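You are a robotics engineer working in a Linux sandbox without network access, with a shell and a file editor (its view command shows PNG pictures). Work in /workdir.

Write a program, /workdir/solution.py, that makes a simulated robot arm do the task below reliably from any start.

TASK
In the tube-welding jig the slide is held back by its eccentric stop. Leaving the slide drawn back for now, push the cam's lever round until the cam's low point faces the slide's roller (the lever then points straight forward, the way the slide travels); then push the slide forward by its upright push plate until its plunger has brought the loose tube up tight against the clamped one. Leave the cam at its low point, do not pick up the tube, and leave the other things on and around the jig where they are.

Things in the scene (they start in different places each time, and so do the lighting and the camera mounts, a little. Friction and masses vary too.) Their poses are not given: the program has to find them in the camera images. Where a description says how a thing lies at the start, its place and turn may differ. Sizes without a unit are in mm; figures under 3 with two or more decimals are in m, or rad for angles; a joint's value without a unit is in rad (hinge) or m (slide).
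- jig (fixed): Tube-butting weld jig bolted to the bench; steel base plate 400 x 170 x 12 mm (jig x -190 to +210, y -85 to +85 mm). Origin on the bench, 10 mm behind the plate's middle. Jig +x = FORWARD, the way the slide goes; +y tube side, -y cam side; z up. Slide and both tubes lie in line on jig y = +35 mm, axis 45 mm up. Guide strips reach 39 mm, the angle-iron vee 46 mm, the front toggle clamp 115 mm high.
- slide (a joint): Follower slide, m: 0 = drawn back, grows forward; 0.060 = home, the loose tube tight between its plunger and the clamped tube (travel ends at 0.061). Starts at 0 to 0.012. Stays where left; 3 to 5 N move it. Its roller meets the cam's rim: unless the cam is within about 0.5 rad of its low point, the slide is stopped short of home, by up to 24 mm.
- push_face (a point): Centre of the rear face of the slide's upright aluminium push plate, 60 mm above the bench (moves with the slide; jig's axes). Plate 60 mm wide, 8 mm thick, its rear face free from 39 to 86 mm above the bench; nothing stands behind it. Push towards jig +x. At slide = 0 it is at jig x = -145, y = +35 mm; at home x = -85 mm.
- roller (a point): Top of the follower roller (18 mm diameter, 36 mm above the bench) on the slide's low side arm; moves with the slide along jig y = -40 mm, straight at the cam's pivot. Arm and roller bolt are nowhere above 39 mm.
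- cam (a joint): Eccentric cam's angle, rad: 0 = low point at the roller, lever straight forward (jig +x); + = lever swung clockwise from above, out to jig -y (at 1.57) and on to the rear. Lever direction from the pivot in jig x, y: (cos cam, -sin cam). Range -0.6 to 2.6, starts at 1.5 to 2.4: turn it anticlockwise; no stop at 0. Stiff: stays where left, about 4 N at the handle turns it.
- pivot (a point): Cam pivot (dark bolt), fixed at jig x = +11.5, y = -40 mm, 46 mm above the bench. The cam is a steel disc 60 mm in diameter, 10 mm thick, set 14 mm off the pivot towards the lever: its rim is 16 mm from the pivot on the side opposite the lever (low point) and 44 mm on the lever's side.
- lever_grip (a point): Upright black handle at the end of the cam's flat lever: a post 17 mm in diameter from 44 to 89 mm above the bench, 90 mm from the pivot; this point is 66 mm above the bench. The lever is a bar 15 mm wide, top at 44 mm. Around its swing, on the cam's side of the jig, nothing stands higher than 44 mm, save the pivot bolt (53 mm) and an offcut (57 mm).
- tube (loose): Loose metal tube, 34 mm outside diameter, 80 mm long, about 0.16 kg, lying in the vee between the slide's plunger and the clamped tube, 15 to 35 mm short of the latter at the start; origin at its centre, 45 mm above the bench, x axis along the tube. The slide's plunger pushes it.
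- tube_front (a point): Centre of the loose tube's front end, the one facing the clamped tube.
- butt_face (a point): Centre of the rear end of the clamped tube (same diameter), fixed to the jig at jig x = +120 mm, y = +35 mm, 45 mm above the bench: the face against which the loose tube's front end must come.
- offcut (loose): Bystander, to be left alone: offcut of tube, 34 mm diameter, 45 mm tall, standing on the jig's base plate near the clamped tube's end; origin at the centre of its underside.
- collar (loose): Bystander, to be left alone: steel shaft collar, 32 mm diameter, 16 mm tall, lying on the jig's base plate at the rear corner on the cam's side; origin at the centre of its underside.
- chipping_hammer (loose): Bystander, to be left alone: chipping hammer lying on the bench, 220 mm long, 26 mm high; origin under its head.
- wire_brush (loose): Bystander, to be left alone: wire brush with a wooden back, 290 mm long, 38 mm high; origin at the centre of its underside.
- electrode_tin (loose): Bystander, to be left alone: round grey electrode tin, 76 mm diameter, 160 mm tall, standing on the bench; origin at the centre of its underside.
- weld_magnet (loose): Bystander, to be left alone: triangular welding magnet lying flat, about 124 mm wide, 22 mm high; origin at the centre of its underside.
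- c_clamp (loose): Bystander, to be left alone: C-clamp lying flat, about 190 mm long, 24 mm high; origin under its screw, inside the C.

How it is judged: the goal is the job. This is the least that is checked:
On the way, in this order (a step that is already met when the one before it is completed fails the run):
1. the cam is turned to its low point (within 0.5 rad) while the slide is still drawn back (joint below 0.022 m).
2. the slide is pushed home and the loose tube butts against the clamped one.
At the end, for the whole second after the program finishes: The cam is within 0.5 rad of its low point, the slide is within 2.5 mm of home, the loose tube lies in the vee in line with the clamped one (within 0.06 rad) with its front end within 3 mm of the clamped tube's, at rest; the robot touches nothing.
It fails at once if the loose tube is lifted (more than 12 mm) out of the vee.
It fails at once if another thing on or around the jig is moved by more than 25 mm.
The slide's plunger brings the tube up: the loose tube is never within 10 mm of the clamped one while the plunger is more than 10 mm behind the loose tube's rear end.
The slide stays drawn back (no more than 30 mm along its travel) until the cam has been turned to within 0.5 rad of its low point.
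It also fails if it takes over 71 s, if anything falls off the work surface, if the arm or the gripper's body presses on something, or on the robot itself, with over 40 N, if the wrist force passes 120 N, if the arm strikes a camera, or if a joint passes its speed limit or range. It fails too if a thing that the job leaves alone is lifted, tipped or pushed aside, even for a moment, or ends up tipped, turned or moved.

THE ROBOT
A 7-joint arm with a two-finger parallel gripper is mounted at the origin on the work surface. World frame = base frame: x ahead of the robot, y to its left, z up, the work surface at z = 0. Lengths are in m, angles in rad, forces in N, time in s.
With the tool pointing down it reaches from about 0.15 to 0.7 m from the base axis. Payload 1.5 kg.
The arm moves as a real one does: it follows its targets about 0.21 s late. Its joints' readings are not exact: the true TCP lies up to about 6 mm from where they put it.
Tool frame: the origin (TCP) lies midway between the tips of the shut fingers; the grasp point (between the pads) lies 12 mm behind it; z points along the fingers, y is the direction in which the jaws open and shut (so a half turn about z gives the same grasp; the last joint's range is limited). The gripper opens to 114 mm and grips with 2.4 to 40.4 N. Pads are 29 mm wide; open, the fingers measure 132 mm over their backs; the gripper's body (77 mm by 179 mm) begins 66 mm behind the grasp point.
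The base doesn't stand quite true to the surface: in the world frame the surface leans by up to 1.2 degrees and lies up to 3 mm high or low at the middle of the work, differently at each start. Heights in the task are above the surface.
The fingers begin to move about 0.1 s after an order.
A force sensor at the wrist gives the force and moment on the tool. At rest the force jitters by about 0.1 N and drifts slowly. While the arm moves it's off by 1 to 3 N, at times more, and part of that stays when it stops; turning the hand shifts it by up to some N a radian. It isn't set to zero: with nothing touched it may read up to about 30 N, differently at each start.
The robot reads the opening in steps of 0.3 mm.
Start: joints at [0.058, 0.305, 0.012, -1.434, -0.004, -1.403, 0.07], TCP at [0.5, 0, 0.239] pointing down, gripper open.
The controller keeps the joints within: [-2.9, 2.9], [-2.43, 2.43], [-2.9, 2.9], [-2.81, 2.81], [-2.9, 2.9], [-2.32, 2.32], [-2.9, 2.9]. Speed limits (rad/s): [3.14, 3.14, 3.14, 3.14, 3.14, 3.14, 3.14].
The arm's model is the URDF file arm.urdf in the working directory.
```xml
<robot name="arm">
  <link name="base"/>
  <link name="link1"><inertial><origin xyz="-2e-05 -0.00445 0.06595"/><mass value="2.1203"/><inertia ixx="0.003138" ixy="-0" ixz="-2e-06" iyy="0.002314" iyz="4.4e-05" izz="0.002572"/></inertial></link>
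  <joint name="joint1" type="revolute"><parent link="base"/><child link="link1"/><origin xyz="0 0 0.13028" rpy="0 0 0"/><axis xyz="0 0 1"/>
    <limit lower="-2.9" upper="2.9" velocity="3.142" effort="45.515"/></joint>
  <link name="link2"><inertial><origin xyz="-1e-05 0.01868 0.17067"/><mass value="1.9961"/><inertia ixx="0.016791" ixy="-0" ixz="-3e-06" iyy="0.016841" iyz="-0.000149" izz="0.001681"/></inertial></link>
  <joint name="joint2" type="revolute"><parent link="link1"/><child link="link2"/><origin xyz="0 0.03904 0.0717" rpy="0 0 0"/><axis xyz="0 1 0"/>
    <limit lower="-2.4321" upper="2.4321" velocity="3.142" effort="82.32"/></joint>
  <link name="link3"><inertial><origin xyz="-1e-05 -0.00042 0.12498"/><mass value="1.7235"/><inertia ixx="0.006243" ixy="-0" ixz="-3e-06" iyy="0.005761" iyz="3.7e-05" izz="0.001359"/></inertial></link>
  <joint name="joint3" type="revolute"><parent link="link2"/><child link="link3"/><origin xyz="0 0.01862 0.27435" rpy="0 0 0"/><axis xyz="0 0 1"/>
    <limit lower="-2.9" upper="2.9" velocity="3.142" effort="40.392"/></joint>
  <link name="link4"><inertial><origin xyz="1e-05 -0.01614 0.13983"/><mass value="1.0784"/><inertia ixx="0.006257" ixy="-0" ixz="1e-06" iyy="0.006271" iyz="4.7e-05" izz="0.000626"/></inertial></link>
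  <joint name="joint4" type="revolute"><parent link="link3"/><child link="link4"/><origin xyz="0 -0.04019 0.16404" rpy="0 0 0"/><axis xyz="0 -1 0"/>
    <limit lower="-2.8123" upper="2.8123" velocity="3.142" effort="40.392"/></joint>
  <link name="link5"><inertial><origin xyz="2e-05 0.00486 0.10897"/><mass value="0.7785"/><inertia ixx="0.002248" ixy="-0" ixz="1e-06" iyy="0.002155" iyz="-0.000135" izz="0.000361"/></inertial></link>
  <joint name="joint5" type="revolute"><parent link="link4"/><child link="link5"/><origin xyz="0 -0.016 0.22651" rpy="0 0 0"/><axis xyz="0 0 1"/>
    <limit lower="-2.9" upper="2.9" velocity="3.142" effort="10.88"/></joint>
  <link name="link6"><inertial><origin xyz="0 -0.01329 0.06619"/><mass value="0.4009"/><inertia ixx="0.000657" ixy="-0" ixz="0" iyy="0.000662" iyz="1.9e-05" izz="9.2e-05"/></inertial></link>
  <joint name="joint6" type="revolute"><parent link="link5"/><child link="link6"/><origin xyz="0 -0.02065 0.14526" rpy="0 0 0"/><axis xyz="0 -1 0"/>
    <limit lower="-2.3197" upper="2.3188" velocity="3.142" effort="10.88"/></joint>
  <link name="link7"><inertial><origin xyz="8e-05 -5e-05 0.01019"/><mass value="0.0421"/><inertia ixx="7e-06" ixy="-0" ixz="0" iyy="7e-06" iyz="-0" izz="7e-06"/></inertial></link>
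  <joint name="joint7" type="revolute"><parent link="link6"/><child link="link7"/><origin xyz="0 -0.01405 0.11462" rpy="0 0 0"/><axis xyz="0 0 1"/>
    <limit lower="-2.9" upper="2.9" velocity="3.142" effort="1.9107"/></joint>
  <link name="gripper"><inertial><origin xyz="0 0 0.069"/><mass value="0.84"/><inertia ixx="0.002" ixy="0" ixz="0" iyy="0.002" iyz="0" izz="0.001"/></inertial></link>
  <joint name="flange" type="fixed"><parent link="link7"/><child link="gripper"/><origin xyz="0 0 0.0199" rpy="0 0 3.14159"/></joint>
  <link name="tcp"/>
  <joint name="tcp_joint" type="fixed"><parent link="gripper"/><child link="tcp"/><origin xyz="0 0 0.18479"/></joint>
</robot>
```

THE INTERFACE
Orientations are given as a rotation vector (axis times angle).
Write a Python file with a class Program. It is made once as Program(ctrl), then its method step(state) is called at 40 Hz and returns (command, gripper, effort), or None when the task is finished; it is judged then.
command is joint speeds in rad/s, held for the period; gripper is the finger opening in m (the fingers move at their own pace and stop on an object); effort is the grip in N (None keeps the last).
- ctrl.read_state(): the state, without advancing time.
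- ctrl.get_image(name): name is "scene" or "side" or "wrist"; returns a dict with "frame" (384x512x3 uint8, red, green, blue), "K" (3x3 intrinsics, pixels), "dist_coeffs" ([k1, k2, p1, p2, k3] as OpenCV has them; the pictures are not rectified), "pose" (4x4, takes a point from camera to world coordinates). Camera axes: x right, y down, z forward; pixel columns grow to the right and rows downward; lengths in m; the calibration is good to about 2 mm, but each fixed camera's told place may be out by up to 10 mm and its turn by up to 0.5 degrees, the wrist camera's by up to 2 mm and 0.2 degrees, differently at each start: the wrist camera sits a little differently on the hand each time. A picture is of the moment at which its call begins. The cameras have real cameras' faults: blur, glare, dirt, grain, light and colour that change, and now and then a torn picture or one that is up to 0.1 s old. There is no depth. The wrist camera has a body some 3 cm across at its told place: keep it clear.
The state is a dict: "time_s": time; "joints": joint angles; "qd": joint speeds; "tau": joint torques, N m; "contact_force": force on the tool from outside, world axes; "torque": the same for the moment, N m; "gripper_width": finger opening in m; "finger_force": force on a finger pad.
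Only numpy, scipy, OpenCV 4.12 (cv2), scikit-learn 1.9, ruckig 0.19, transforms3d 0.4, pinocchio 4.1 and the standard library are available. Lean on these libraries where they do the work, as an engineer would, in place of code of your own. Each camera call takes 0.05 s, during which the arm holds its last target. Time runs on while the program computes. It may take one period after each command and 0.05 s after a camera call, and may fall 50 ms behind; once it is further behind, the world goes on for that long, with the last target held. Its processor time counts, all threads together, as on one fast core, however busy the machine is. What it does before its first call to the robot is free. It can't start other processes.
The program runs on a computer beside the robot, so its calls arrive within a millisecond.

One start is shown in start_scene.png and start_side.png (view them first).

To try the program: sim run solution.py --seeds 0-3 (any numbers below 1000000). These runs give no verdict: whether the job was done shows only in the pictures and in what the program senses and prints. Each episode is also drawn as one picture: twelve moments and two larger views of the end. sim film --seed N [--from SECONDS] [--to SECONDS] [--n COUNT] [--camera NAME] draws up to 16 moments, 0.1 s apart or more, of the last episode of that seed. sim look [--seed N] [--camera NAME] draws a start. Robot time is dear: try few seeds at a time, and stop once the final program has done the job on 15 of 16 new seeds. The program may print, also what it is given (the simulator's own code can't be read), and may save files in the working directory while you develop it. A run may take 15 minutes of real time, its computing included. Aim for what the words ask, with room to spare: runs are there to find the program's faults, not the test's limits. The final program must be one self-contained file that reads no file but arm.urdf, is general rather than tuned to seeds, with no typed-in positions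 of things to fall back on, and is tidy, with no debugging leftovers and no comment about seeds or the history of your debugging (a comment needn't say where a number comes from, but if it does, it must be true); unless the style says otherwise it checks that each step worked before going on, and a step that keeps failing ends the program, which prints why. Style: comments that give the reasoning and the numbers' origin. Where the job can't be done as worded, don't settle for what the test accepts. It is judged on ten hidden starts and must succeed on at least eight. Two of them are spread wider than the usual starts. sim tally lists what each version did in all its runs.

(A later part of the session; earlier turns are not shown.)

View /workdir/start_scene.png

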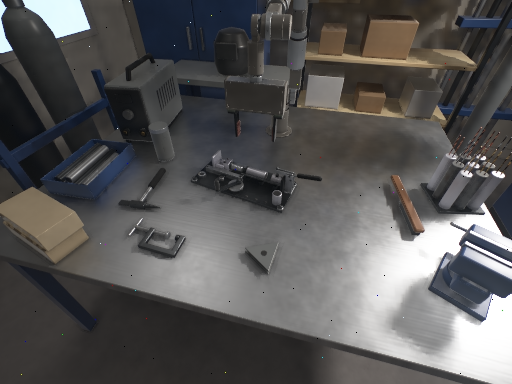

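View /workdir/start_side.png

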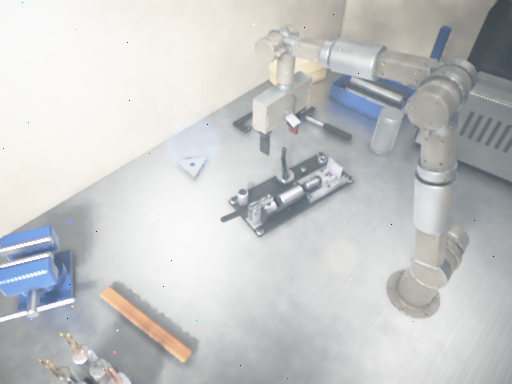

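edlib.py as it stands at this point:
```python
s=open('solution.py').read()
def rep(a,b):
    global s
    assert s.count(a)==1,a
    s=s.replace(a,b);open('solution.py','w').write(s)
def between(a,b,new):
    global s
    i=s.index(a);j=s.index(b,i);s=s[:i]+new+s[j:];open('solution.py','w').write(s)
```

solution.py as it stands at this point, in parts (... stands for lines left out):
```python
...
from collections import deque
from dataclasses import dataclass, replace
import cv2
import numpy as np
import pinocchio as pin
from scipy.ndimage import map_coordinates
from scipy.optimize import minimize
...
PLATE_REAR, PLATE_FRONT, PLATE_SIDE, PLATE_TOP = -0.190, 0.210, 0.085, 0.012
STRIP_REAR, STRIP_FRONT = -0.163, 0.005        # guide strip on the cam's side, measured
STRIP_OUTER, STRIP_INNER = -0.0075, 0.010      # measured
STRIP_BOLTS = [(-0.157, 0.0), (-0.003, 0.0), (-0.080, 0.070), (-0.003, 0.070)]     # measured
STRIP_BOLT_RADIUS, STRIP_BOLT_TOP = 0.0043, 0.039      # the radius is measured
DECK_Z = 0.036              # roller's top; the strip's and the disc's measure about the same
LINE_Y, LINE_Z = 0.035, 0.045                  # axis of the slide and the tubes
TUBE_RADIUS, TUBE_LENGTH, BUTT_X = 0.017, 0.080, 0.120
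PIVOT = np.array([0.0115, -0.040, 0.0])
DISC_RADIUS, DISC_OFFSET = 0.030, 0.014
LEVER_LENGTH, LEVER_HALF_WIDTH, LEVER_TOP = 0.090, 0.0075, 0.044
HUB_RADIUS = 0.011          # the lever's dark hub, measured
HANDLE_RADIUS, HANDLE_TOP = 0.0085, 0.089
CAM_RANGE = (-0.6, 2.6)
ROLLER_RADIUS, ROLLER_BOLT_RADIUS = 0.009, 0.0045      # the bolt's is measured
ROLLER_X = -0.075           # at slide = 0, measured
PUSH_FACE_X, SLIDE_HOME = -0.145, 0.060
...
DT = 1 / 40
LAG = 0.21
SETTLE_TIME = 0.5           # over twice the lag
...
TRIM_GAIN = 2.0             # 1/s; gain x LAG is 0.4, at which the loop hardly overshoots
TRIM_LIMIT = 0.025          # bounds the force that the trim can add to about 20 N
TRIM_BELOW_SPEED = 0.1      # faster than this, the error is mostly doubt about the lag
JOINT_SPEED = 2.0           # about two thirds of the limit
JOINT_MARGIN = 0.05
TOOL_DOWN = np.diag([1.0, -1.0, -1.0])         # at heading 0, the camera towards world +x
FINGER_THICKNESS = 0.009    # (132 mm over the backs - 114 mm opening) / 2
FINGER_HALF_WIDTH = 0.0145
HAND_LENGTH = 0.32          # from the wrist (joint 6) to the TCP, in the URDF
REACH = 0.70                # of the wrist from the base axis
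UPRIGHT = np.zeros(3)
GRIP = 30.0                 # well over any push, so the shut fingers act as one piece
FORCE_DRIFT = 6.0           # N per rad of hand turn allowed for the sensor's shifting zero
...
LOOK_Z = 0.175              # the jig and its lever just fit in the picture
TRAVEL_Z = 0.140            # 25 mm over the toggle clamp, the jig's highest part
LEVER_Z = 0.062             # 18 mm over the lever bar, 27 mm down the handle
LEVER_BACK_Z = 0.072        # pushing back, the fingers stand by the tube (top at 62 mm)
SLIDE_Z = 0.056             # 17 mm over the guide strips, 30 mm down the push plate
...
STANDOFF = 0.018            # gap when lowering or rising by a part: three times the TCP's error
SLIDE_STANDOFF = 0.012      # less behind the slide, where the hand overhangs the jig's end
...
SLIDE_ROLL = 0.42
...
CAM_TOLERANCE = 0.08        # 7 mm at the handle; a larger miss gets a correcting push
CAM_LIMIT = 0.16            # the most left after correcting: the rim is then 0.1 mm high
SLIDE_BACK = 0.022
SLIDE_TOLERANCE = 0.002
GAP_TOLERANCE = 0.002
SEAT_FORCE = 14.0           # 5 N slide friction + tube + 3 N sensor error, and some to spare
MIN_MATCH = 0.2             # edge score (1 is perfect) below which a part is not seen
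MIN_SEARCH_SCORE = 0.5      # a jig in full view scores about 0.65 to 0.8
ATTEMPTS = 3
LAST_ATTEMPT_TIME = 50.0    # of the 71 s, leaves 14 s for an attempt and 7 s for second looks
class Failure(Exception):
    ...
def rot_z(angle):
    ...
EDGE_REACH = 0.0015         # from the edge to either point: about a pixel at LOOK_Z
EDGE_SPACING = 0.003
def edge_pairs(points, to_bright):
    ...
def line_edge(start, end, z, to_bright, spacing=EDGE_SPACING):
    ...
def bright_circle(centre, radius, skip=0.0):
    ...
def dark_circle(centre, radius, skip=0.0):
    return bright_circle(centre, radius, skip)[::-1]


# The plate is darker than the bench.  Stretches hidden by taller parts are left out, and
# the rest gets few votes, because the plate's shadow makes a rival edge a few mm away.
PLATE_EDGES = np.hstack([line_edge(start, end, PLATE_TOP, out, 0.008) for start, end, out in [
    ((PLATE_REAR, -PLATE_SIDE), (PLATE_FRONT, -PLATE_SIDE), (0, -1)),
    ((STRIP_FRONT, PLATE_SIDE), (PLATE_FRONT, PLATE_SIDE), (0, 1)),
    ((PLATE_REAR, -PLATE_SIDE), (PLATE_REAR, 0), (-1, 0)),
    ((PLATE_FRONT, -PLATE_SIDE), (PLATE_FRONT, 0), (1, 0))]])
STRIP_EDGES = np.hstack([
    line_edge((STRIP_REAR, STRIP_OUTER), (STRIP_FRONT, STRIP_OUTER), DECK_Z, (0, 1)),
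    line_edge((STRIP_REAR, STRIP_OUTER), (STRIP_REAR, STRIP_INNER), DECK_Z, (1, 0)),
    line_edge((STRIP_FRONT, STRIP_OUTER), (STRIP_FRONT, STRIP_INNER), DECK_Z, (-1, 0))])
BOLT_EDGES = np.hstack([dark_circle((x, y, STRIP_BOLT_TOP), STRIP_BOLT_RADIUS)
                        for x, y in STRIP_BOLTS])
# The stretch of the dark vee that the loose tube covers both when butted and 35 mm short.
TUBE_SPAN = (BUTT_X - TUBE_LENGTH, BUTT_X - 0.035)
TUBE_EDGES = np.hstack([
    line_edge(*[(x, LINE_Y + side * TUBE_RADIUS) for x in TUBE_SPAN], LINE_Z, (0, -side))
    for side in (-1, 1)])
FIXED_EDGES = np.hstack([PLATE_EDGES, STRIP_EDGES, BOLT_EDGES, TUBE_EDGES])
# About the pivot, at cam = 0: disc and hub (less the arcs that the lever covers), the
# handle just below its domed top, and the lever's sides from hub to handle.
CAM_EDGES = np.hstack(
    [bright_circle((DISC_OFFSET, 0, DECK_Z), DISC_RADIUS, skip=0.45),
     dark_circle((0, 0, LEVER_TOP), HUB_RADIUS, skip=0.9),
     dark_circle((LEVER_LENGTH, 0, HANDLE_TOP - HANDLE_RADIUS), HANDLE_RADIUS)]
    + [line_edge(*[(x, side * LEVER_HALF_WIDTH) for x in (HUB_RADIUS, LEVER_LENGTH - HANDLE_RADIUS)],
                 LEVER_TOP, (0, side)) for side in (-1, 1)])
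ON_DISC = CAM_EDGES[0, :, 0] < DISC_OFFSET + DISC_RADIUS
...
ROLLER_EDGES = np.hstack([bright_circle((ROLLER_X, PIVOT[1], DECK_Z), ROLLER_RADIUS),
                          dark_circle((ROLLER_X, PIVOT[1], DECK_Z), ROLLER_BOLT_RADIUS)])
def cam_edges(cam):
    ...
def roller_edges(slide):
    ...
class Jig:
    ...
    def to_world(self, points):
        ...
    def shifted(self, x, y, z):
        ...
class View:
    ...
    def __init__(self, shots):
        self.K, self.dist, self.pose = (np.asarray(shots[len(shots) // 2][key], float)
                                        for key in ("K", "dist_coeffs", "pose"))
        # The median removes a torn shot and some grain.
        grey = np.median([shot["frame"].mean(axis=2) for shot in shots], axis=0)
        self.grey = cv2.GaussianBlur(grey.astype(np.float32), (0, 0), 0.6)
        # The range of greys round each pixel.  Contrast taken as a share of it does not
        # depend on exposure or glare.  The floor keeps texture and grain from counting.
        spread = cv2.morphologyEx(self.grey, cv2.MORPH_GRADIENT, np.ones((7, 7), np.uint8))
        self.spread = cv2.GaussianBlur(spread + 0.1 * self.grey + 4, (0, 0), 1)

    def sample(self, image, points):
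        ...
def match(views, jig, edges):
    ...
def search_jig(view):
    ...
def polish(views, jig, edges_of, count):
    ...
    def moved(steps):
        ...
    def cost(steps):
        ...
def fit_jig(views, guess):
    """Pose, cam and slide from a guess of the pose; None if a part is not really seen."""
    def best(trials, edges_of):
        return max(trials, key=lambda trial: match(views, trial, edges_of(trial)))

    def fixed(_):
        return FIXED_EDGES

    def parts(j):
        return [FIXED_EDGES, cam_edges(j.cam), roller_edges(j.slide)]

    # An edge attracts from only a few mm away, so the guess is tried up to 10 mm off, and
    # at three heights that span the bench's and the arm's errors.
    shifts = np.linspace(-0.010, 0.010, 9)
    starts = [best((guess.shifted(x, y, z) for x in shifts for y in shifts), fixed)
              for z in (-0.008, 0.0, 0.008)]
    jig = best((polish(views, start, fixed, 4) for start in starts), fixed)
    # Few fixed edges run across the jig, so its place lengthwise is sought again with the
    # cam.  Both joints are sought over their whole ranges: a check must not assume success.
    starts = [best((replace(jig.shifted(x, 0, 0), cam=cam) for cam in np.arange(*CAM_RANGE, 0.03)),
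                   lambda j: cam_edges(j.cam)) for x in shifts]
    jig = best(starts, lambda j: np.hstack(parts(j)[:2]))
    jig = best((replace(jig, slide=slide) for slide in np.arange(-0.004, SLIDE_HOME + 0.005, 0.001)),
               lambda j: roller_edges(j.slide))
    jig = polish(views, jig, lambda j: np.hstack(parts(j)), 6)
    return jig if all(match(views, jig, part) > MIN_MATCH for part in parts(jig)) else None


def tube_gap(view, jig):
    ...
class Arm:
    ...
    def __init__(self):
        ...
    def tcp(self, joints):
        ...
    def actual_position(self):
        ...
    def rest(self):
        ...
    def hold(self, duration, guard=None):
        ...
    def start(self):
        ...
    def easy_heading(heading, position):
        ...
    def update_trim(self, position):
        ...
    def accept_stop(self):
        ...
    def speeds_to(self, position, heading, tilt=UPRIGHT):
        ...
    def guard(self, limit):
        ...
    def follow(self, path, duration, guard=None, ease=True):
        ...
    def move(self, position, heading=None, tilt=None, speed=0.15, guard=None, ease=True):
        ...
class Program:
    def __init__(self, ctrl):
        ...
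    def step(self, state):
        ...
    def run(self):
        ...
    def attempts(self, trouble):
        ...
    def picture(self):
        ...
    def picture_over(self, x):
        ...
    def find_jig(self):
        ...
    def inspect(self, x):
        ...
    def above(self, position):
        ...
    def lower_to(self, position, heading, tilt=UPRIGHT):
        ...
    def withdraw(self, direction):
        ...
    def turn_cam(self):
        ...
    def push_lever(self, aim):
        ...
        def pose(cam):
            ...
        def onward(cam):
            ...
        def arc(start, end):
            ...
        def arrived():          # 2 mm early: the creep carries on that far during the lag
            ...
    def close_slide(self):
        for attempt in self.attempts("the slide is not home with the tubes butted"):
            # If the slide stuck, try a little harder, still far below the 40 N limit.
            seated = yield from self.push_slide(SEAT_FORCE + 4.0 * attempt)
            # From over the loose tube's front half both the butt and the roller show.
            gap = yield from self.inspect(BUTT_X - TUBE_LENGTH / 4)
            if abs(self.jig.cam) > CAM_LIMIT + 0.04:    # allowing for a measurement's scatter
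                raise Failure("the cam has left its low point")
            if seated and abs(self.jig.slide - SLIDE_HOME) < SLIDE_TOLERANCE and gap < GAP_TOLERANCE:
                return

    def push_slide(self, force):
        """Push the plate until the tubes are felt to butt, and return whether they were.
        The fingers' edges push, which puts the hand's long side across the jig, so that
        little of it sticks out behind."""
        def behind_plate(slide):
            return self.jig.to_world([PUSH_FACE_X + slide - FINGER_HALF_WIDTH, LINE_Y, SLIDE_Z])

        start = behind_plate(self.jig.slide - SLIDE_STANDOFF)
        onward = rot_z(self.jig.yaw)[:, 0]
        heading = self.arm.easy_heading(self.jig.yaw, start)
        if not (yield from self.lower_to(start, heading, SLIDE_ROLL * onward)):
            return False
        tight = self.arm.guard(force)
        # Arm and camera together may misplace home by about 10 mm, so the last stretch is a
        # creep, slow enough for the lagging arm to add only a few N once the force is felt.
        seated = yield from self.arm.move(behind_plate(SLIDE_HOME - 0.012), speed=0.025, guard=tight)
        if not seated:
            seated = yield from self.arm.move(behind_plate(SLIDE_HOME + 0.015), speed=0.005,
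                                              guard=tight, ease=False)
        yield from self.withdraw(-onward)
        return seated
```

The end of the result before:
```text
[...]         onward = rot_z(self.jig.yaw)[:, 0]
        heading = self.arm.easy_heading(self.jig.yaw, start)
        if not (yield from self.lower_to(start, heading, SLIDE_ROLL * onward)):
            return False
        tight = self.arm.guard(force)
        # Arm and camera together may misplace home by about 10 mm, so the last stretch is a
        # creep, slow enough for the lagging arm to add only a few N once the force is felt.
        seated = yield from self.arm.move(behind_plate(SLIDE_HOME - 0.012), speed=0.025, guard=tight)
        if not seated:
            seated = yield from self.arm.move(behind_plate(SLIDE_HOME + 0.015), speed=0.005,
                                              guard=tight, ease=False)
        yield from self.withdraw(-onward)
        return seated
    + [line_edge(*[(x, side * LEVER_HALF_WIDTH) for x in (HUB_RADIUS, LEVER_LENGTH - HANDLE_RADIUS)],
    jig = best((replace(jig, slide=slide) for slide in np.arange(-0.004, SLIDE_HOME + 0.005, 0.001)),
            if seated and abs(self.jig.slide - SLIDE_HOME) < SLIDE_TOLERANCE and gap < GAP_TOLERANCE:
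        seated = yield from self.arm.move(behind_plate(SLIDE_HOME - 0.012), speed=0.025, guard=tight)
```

```bash
cd /workdir; cat > ed7.py <<'E'
from edlib import *
rep('''HALF_WIDTH) for x in (HUB_RADIUS''','''HALF_WIDTH)
                   for x in (HUB_RADIUS''')
rep("slide=slide) for slide in","slide=s) for s in")
rep('''            if seated and abs(self.jig.slide - SLIDE_HOME) < SLIDE_TOLERANCE and gap''','''            home = abs(self.jig.slide - SLIDE_HOME) < SLIDE_TOLERANCE
            if seated and home and gap''')
between("        seated = yield from self.arm.move(behind","        yield from self.withdraw(-onward)\n",'''        near, beyond = behind_plate(SLIDE_HOME - 0.012), behind_plate(SLIDE_HOME + 0.015)
        seated = ((yield from self.arm.move(near, speed=0.025, guard=tight))
                  or (yield from self.arm.move(beyond, speed=0.005, guard=tight, ease=False)))
''')
rep("Contrast taken as a share of it does not\n        # depend on","Contrast taken as a share of it hardly\n        # depends on")
E
python ed7.py; sim run solution.py --seeds 1000-1003
```

```text
seed 1000: ran (33.68 s, 2.16 s of it while the program computed)
  peaks (forces smoothed over 0.04 s; joint_speed as a share of its limit): {'wrist_N': 15.09, 'joint_speed': 0.6}
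  printed:
    Jig at [ 0.5604  0.1207 -0.0051], yaw 1.411; cam 1.666 rad, slide 6.1 mm.
    At 18.4 s: cam -0.027 rad, slide 6.1 mm, gap 28.0 mm.
    At 31.9 s: cam -0.016 rad, slide 59.7 mm, gap 0.0 mm.
    Done: cam at its low point, slide home, tubes butted.
seed 1001: ran (32.21 s, 2.06 s of it while the program computed)
  peaks (forces smoothed over 0.04 s; joint_speed as a share of its limit): {'wrist_N': 14.92, 'joint_speed': 0.46}
  printed:
    Jig at [ 0.597  -0.1179 -0.0065], yaw 1.906; cam 1.696 rad, slide 0.4 mm.
    At 17.4 s: cam -0.013 rad, slide 0.8 mm, gap 22.5 mm.
    At 30.4 s: cam -0.011 rad, slide 59.4 mm, gap 0.0 mm.
    Done: cam at its low point, slide home, tubes butted.
seed 1002: ran (33.31 s, 2.13 s of it while the program computed)
  peaks (forces smoothed over 0.04 s; joint_speed as a share of its limit): {'wrist_N': 15.51, 'joint_speed': 0.44}
  printed:
    Jig at [ 5.159e-01 -1.174e-01  4.000e-04], yaw 1.551; cam 2.002 rad, slide 4.0 mm.
    At 17.8 s: cam 0.003 rad, slide 4.2 mm, gap 30.5 mm.
    At 31.6 s: cam 0.008 rad, slide 59.9 mm, gap 0.0 mm.
    Done: cam at its low point, slide home, tubes butted.
seed 1003: ran (33.13 s, 2.16 s of it while the program computed)
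  peaks (forces smoothed over 0.04 s; joint_speed as a share of its limit): {'wrist_N': 15.21, 'joint_speed': 0.43}
  printed:
    Jig at [ 0.5618  0.0628 -0.0015], yaw 1.756; cam 2.159 rad, slide 9.0 mm.
    At 18.3 s: cam -0.014 rad, slide 8.9 mm, gap 27.0 mm.
    At 31.4 s: cam -0.011 rad, slide 59.4 mm, gap 0.0 mm.
    Done: cam at its low point, slide home, tubes butted.
seed 1000 drawn, picture: /workdir/pics/film_13_1000.png
seed 1001 drawn, picture: /workdir/pics/film_13_1001.png
seed 1002 drawn, picture: /workdir/pics/film_13_1002.png
seed 1003 drawn, picture: /workdir/pics/film_13_1003.png
4 run
```

View /workdir/pics/film_13_1001.png

```bash
cd /workdir; sim run solution.py --seeds 1004-1009 | grep -v printed
```

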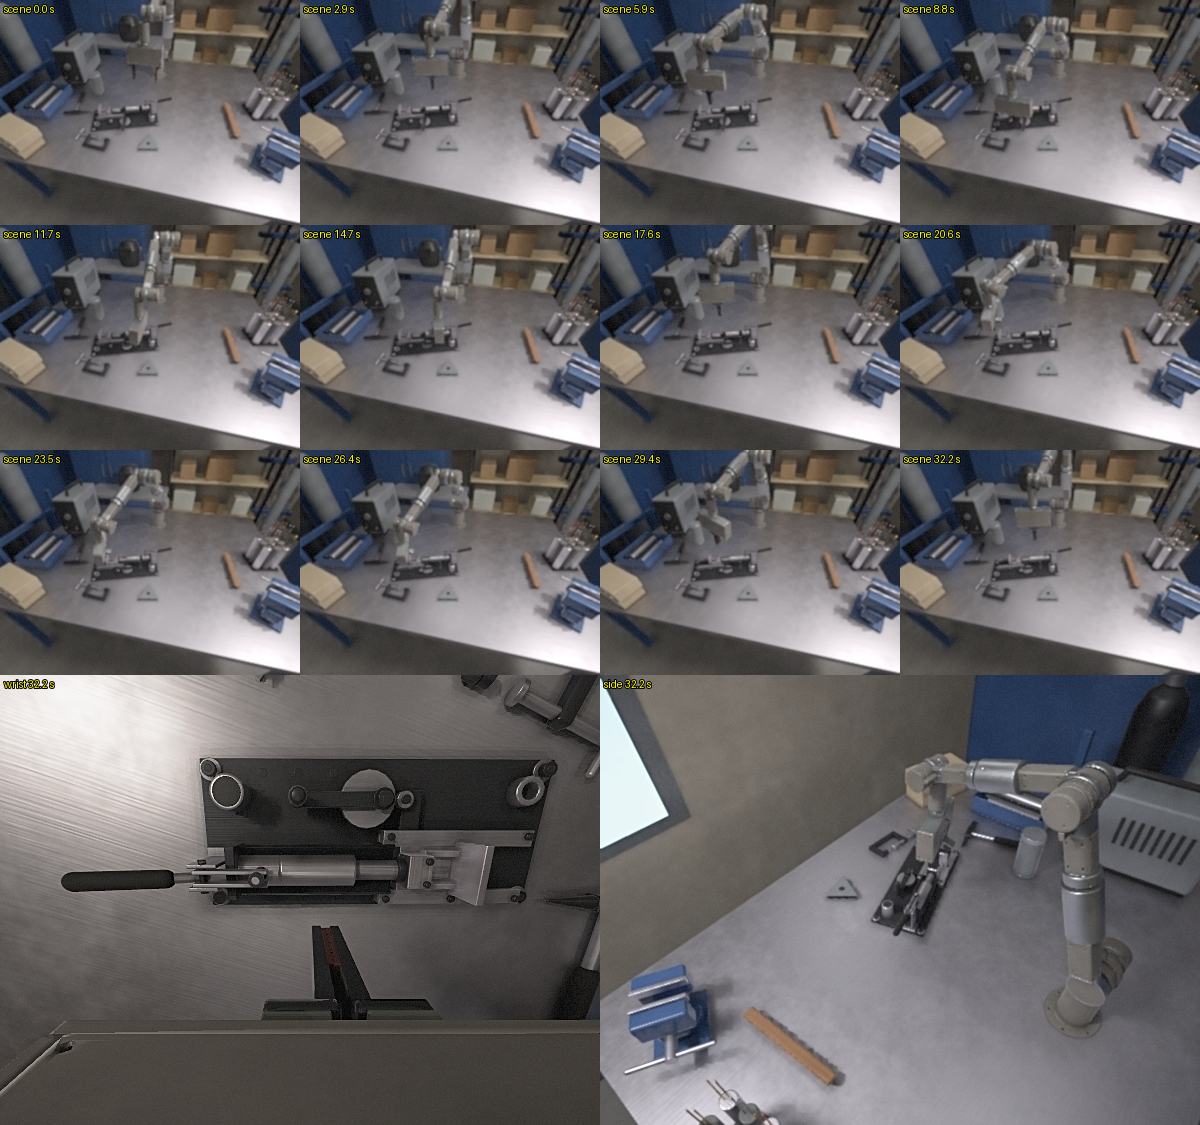

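```text
seed 1004: ran (33.49 s, 2.37 s of it while the program computed)
  peaks (forces smoothed over 0.04 s; joint_speed as a share of its limit): {'wrist_N': 15.58, 'joint_speed': 0.44}
    Jig at [ 0.5068 -0.0043 -0.0022], yaw 1.546; cam 2.267 rad, slide 7.8 mm.
    At 18.6 s: cam -0.016 rad, slide 7.1 mm, gap 32.0 mm.
    At 31.7 s: cam -0.017 rad, slide 59.3 mm, gap 0.0 mm.
    Done: cam at its low point, slide home, tubes butted.
seed 1005: ran (33.12 s, 2.19 s of it while the program computed)
  peaks (forces smoothed over 0.04 s; joint_speed as a share of its limit): {'wrist_N': 15.59, 'joint_speed': 0.47}
    Jig at [ 0.6009  0.0447 -0.0021], yaw 1.739; cam 2.394 rad, slide 10.0 mm.
    At 18.6 s: cam 0.027 rad, slide 10.2 mm, gap 31.0 mm.
    At 31.3 s: cam 0.027 rad, slide 59.7 mm, gap 0.0 mm.
    Done: cam at its low point, slide home, tubes butted.
seed 1006: ran (32.12 s, 2.19 s of it while the program computed)
  peaks (forces smoothed over 0.04 s; joint_speed as a share of its limit): {'wrist_N': 15.85, 'joint_speed': 0.43}
    Jig at [ 0.4831 -0.031  -0.0056], yaw 1.436; cam 1.810 rad, slide 9.4 mm.
    At 17.9 s: cam -0.018 rad, slide 9.7 mm, gap 26.0 mm.
    At 30.4 s: cam 0.003 rad, slide 59.7 mm, gap 0.0 mm.
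    Done: cam at its low point, slide home, tubes butted.
seed 1007: ran (34.22 s, 2.27 s of it while the program computed)
  peaks (forces smoothed over 0.04 s; joint_speed as a share of its limit): {'wrist_N': 16.63, 'joint_speed': 0.62}
    Jig at [ 0.4962  0.1333 -0.0049], yaw 1.404; cam 2.317 rad, slide 6.8 mm.
    At 19.4 s: cam 0.005 rad, slide 6.6 mm, gap 24.5 mm.
    At 32.3 s: cam 0.026 rad, slide 59.0 mm, gap 0.0 mm.
    Done: cam at its low point, slide home, tubes butted.
seed 1008: ran (33.44 s, 2.27 s of it while the program computed)
  peaks (forces smoothed over 0.04 s; joint_speed as a share of its limit): {'wrist_N': 15.1, 'joint_speed': 0.44}
    Jig at [0.5108 0.1406 0.0018], yaw 1.997; cam 2.272 rad, slide 11.6 mm.
    At 18.9 s: cam -0.003 rad, slide 11.4 mm, gap 26.5 mm.
    At 31.7 s: cam 0.014 rad, slide 59.1 mm, gap 0.0 mm.
    Done: cam at its low point, slide home, tubes butted.
seed 1009: ran (32.5 s, 2.23 s of it while the program computed)
  peaks (forces smoothed over 0.04 s; joint_speed as a share of its limit): {'wrist_N': 15.84, 'joint_speed': 0.43}
    Jig at [ 0.5485 -0.0449 -0.0048], yaw 1.472; cam 2.057 rad, slide 9.4 mm.
    At 17.8 s: cam -0.025 rad, slide 9.7 mm, gap 22.5 mm.
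    At 30.8 s: cam -0.006 rad, slide 59.2 mm, gap 0.0 mm.
    Done: cam at its low point, slide home, tubes butted.
seed 1004 drawn, picture: /workdir/pics/film_19_1004.png
seed 1005 drawn, picture: /workdir/pics/film_19_1005.png
seed 1006 drawn, picture: /workdir/pics/film_19_1006.png
seed 1007 drawn, picture: /workdir/pics/film_19_1007.png
seed 1008 drawn, picture: /workdir/pics/film_19_1008.png
seed 1009 drawn, picture: /workdir/pics/film_19_1009.png
6 run
```

```bash
cd /workdir; cat solution.py - > dev_fault.py <<'E'

_B=Program
class Program(_B):
    a=b=0
    def push_lever(s,aim):
        s.a+=1; return super().push_lever(-0.15 if s.a==1 else aim)
    def push_slide(s,f):
        s.b+=1; return super().push_slide(2.5 if s.b==1 else f)
E
sim run dev_fault.py --seeds 3 | grep -v printed
```

```text
seed 3: ran (51.92 s, 3.04 s of it while the program computed)
  peaks (forces smoothed over 0.04 s; joint_speed as a share of its limit): {'wrist_N': 19.98, 'joint_speed': 0.54}
    Jig at [ 0.5013  0.0095 -0.0052], yaw 1.693; cam 1.897 rad, slide 0.8 mm.
    At 18.3 s: cam -0.140 rad, slide 0.9 mm, gap 24.5 mm.
    At 27.7 s: cam -0.011 rad, slide 0.7 mm, gap 24.5 mm.
    At 36.4 s: cam -0.008 rad, slide 0.9 mm, gap 24.5 mm.
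    At 50.1 s: cam -0.007 rad, slide 59.3 mm, gap 0.0 mm.
    Done: cam at its low point, slide home, tubes butted.
seed 3 drawn, picture: /workdir/pics/film_20_3.png
1 run
```

```bash
cd /workdir; sim run solution.py --seeds 1010-1015 | grep -v printed; python -c "
import cv2,glob,numpy as np
F=[cv2.imread(glob.glob(f'pics/film_*_{s}.png')[0]) for s in range(1000,1016)]
im=[f[735:935,170:570] for f in F]
cv2.imwrite('m1.png',np.vstack([np.hstack(im[4*i:4*i+4]) for i in range(4)]))
im=[cv2.resize(np.hstack([f[55:175,50:260],f[505:625,950:1160]]),None,fx=1.5,fy=1.5,interpolation=2) for f in F]
cv2.imwrite('m2.png',np.vstack([np.hstack(im[2*i:2*i+2]) for i in range(8)]))
"; sim tally
```

View /workdir/m1.png

View /workdir/m2.png

```text
seed 1010: ran (33.28 s, 2.36 s of it while the program computed)
  peaks (forces smoothed over 0.04 s; joint_speed as a share of its limit): {'wrist_N': 16.19, 'joint_speed': 0.45}
    Jig at [ 0.57    0.0739 -0.0016], yaw 1.995; cam 2.182 rad, slide 10.0 mm.
    At 18.2 s: cam 0.008 rad, slide 10.1 mm, gap 26.0 mm.
    At 31.5 s: cam 0.001 rad, slide 59.6 mm, gap 0.0 mm.
    Done: cam at its low point, slide home, tubes butted.
seed 1011: ran (33.01 s, 2.11 s of it while the program computed)
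  peaks (forces smoothed over 0.04 s; joint_speed as a share of its limit): {'wrist_N': 15.56, 'joint_speed': 0.45}
    Jig at [ 0.5168 -0.0187 -0.0024], yaw 1.321; cam 1.867 rad, slide 0.9 mm.
    At 18.0 s: cam -0.023 rad, slide 0.9 mm, gap 26.5 mm.
    At 31.3 s: cam -0.016 rad, slide 59.3 mm, gap 0.0 mm.
    Done: cam at its low point, slide home, tubes butted.
seed 1012: ran (33.45 s, 2.4 s of it while the program computed)
  peaks (forces smoothed over 0.04 s; joint_speed as a share of its limit): {'wrist_N': 15.5, 'joint_speed': 0.46}
    Jig at [ 5.079e-01 -6.600e-03  1.000e-04], yaw 1.907; cam 2.096 rad, slide 5.4 mm.
    At 18.2 s: cam -0.007 rad, slide 5.6 mm, gap 22.0 mm.
    At 31.7 s: cam 0.002 rad, slide 59.7 mm, gap 0.0 mm.
    Done: cam at its low point, slide home, tubes butted.
seed 1013: ran (32.23 s, 2.36 s of it while the program computed)
  peaks (forces smoothed over 0.04 s; joint_speed as a share of its limit): {'wrist_N': 15.47, 'joint_speed': 0.43}
    Jig at [ 0.5469 -0.0012 -0.004 ], yaw 1.594; cam 1.728 rad, slide 8.6 mm.
    At 17.5 s: cam -0.010 rad, slide 8.8 mm, gap 23.0 mm.
    At 30.5 s: cam 0.018 rad, slide 59.5 mm, gap 0.0 mm.
    Done: cam at its low point, slide home, tubes butted.
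seed 1014: ran (33.17 s, 2.05 s of it while the program computed)
  peaks (forces smoothed over 0.04 s; joint_speed as a share of its limit): {'wrist_N': 16.81, 'joint_speed': 0.45}
    Jig at [ 0.5853  0.1026 -0.0047], yaw 2.006; cam 1.718 rad, slide 6.0 mm.
    At 17.8 s: cam -0.014 rad, slide 6.0 mm, gap 17.5 mm.
    At 31.4 s: cam 0.011 rad, slide 60.0 mm, gap 0.0 mm.
    Done: cam at its low point, slide home, tubes butted.
seed 1015: ran (33.85 s, 2.27 s of it while the program computed)
  peaks (forces smoothed over 0.04 s; joint_speed as a share of its limit): {'wrist_N': 15.38, 'joint_speed': 0.63}
    Jig at [ 0.5081  0.1092 -0.0015], yaw 1.326; cam 1.640 rad, slide 0.2 mm.
    At 18.4 s: cam -0.013 rad, slide -0.2 mm, gap 28.5 mm.
    At 32.0 s: cam -0.011 rad, slide 59.3 mm, gap 0.0 mm.
    Done: cam at its low point, slide home, tubes butted.
seed 1010 drawn, picture: /workdir/pics/film_26_1010.png
seed 1011 drawn, picture: /workdir/pics/film_26_1011.png
seed 1012 drawn, picture: /workdir/pics/film_26_1012.png
seed 1013 drawn, picture: /workdir/pics/film_26_1013.png
seed 1014 drawn, picture: /workdir/pics/film_26_1014.png
seed 1015 drawn, picture: /workdir/pics/film_26_1015.png
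6 run
version 1, probe0.py: 1 runs, on seeds 0; peak wrist force 0 N, highest fall 0 mm, largest shift of a thing to be left alone 0 mm
version 2, probe1.py: 1 runs, on seeds 0; peak wrist force 1 N, highest fall 0 mm, largest shift of a thing to be left alone 0 mm
version 3, dev_run.py: 1 runs, on seeds 0; peak wrist force 14 N, highest fall 0 mm, largest shift of a thing to be left alone 0 mm
version 4, dev_run.py: 3 runs, on seeds 0,11,14; peak wrist force 16 N, highest fall 0 mm, largest shift of a thing to be left alone 0 mm
version 5, dev_run.py: 3 runs, on seeds 0,11,25; peak wrist force 16 N, highest fall 0 mm, largest shift of a thing to be left alone 0 mm
version 6, solution.py as it stands: 16 runs, on seeds 1000-1015; peak wrist force 17 N, highest fall 0 mm, largest shift of a thing to be left alone 0 mm
version 7, dev_fault.py: 1 runs, on seeds 3; peak wrist force 20 N, highest fall 0 mm, largest shift of a thing to be left alone 0 mm
```

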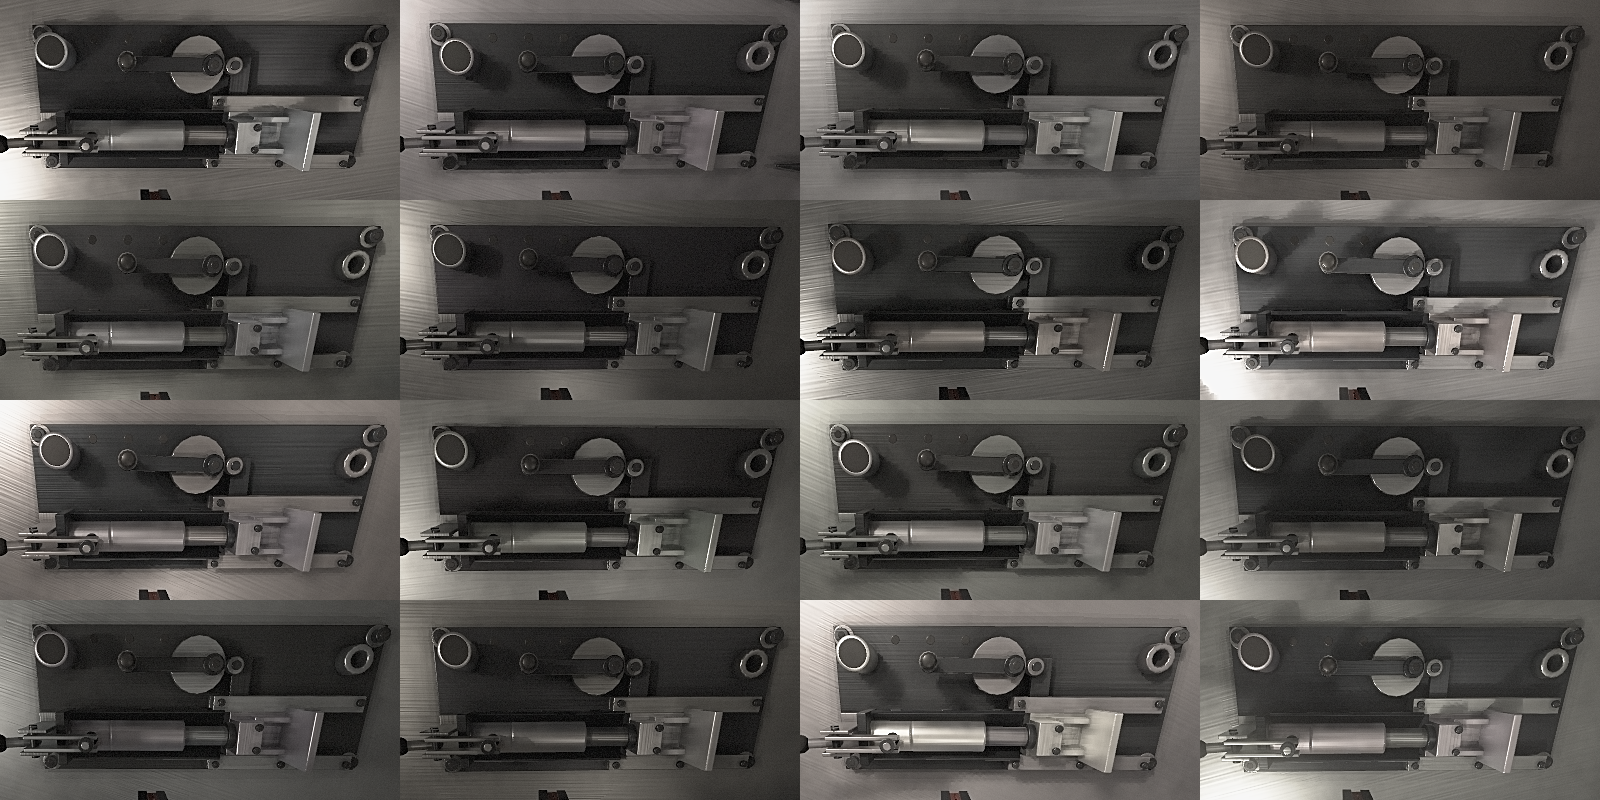

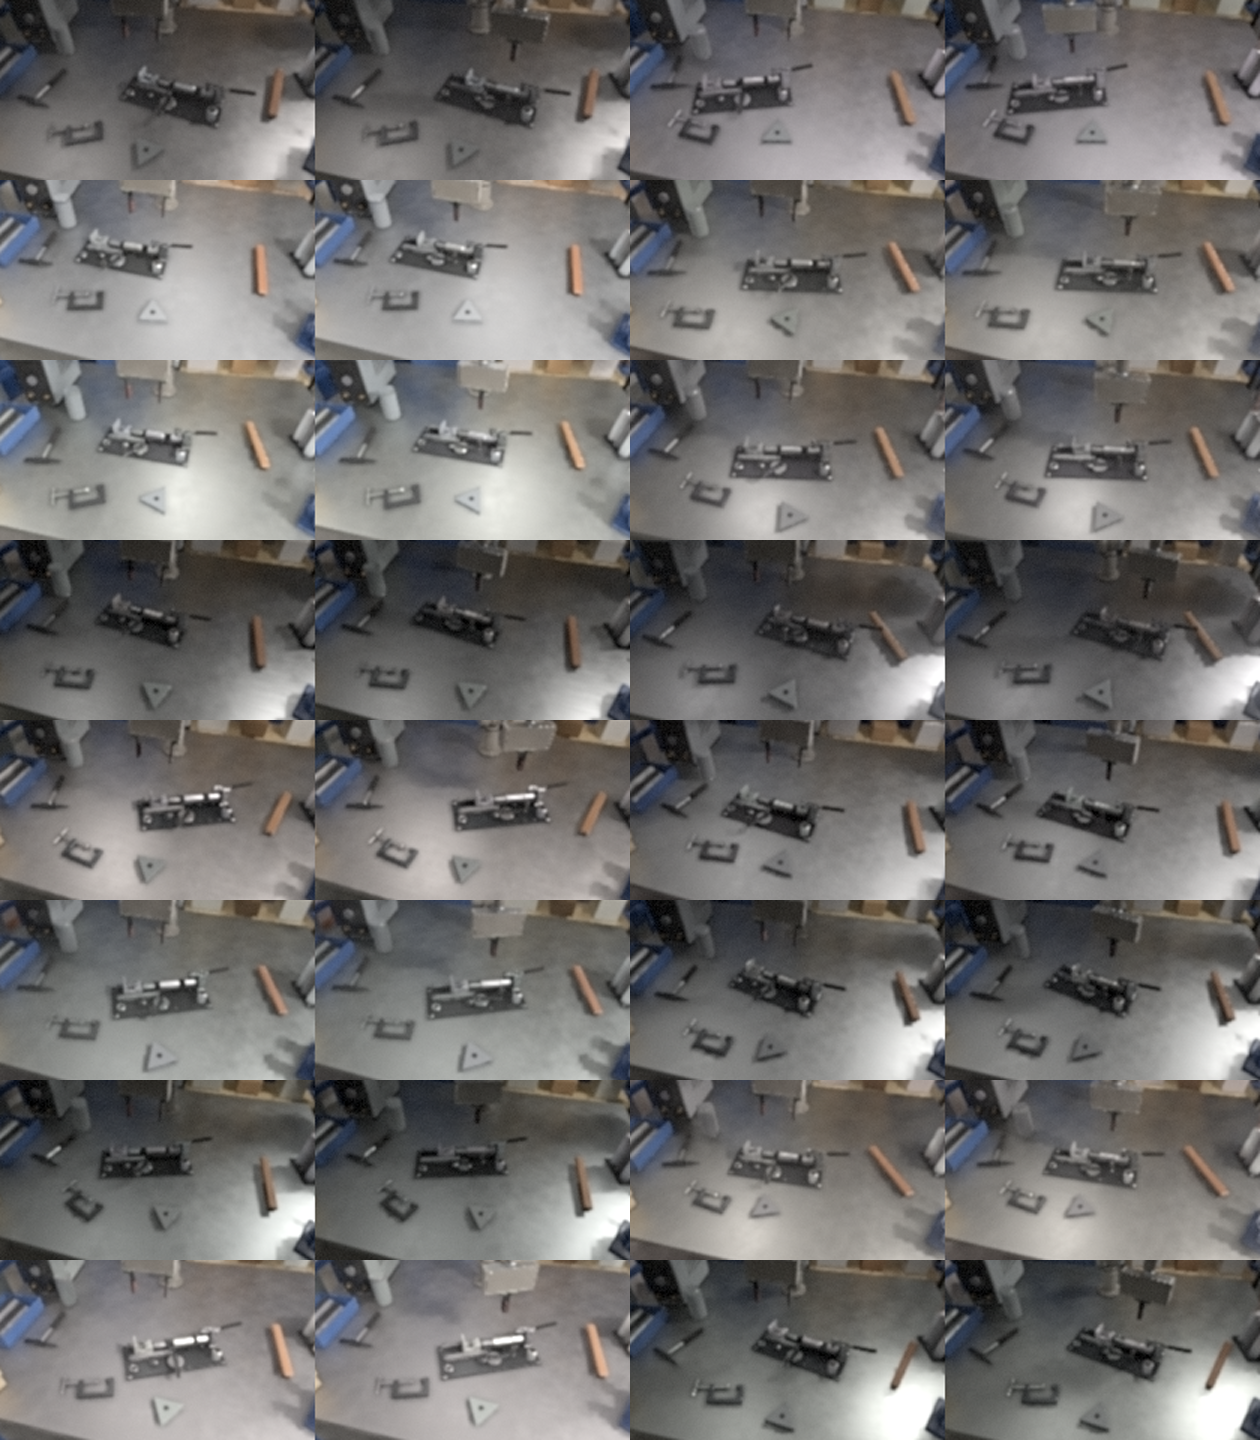

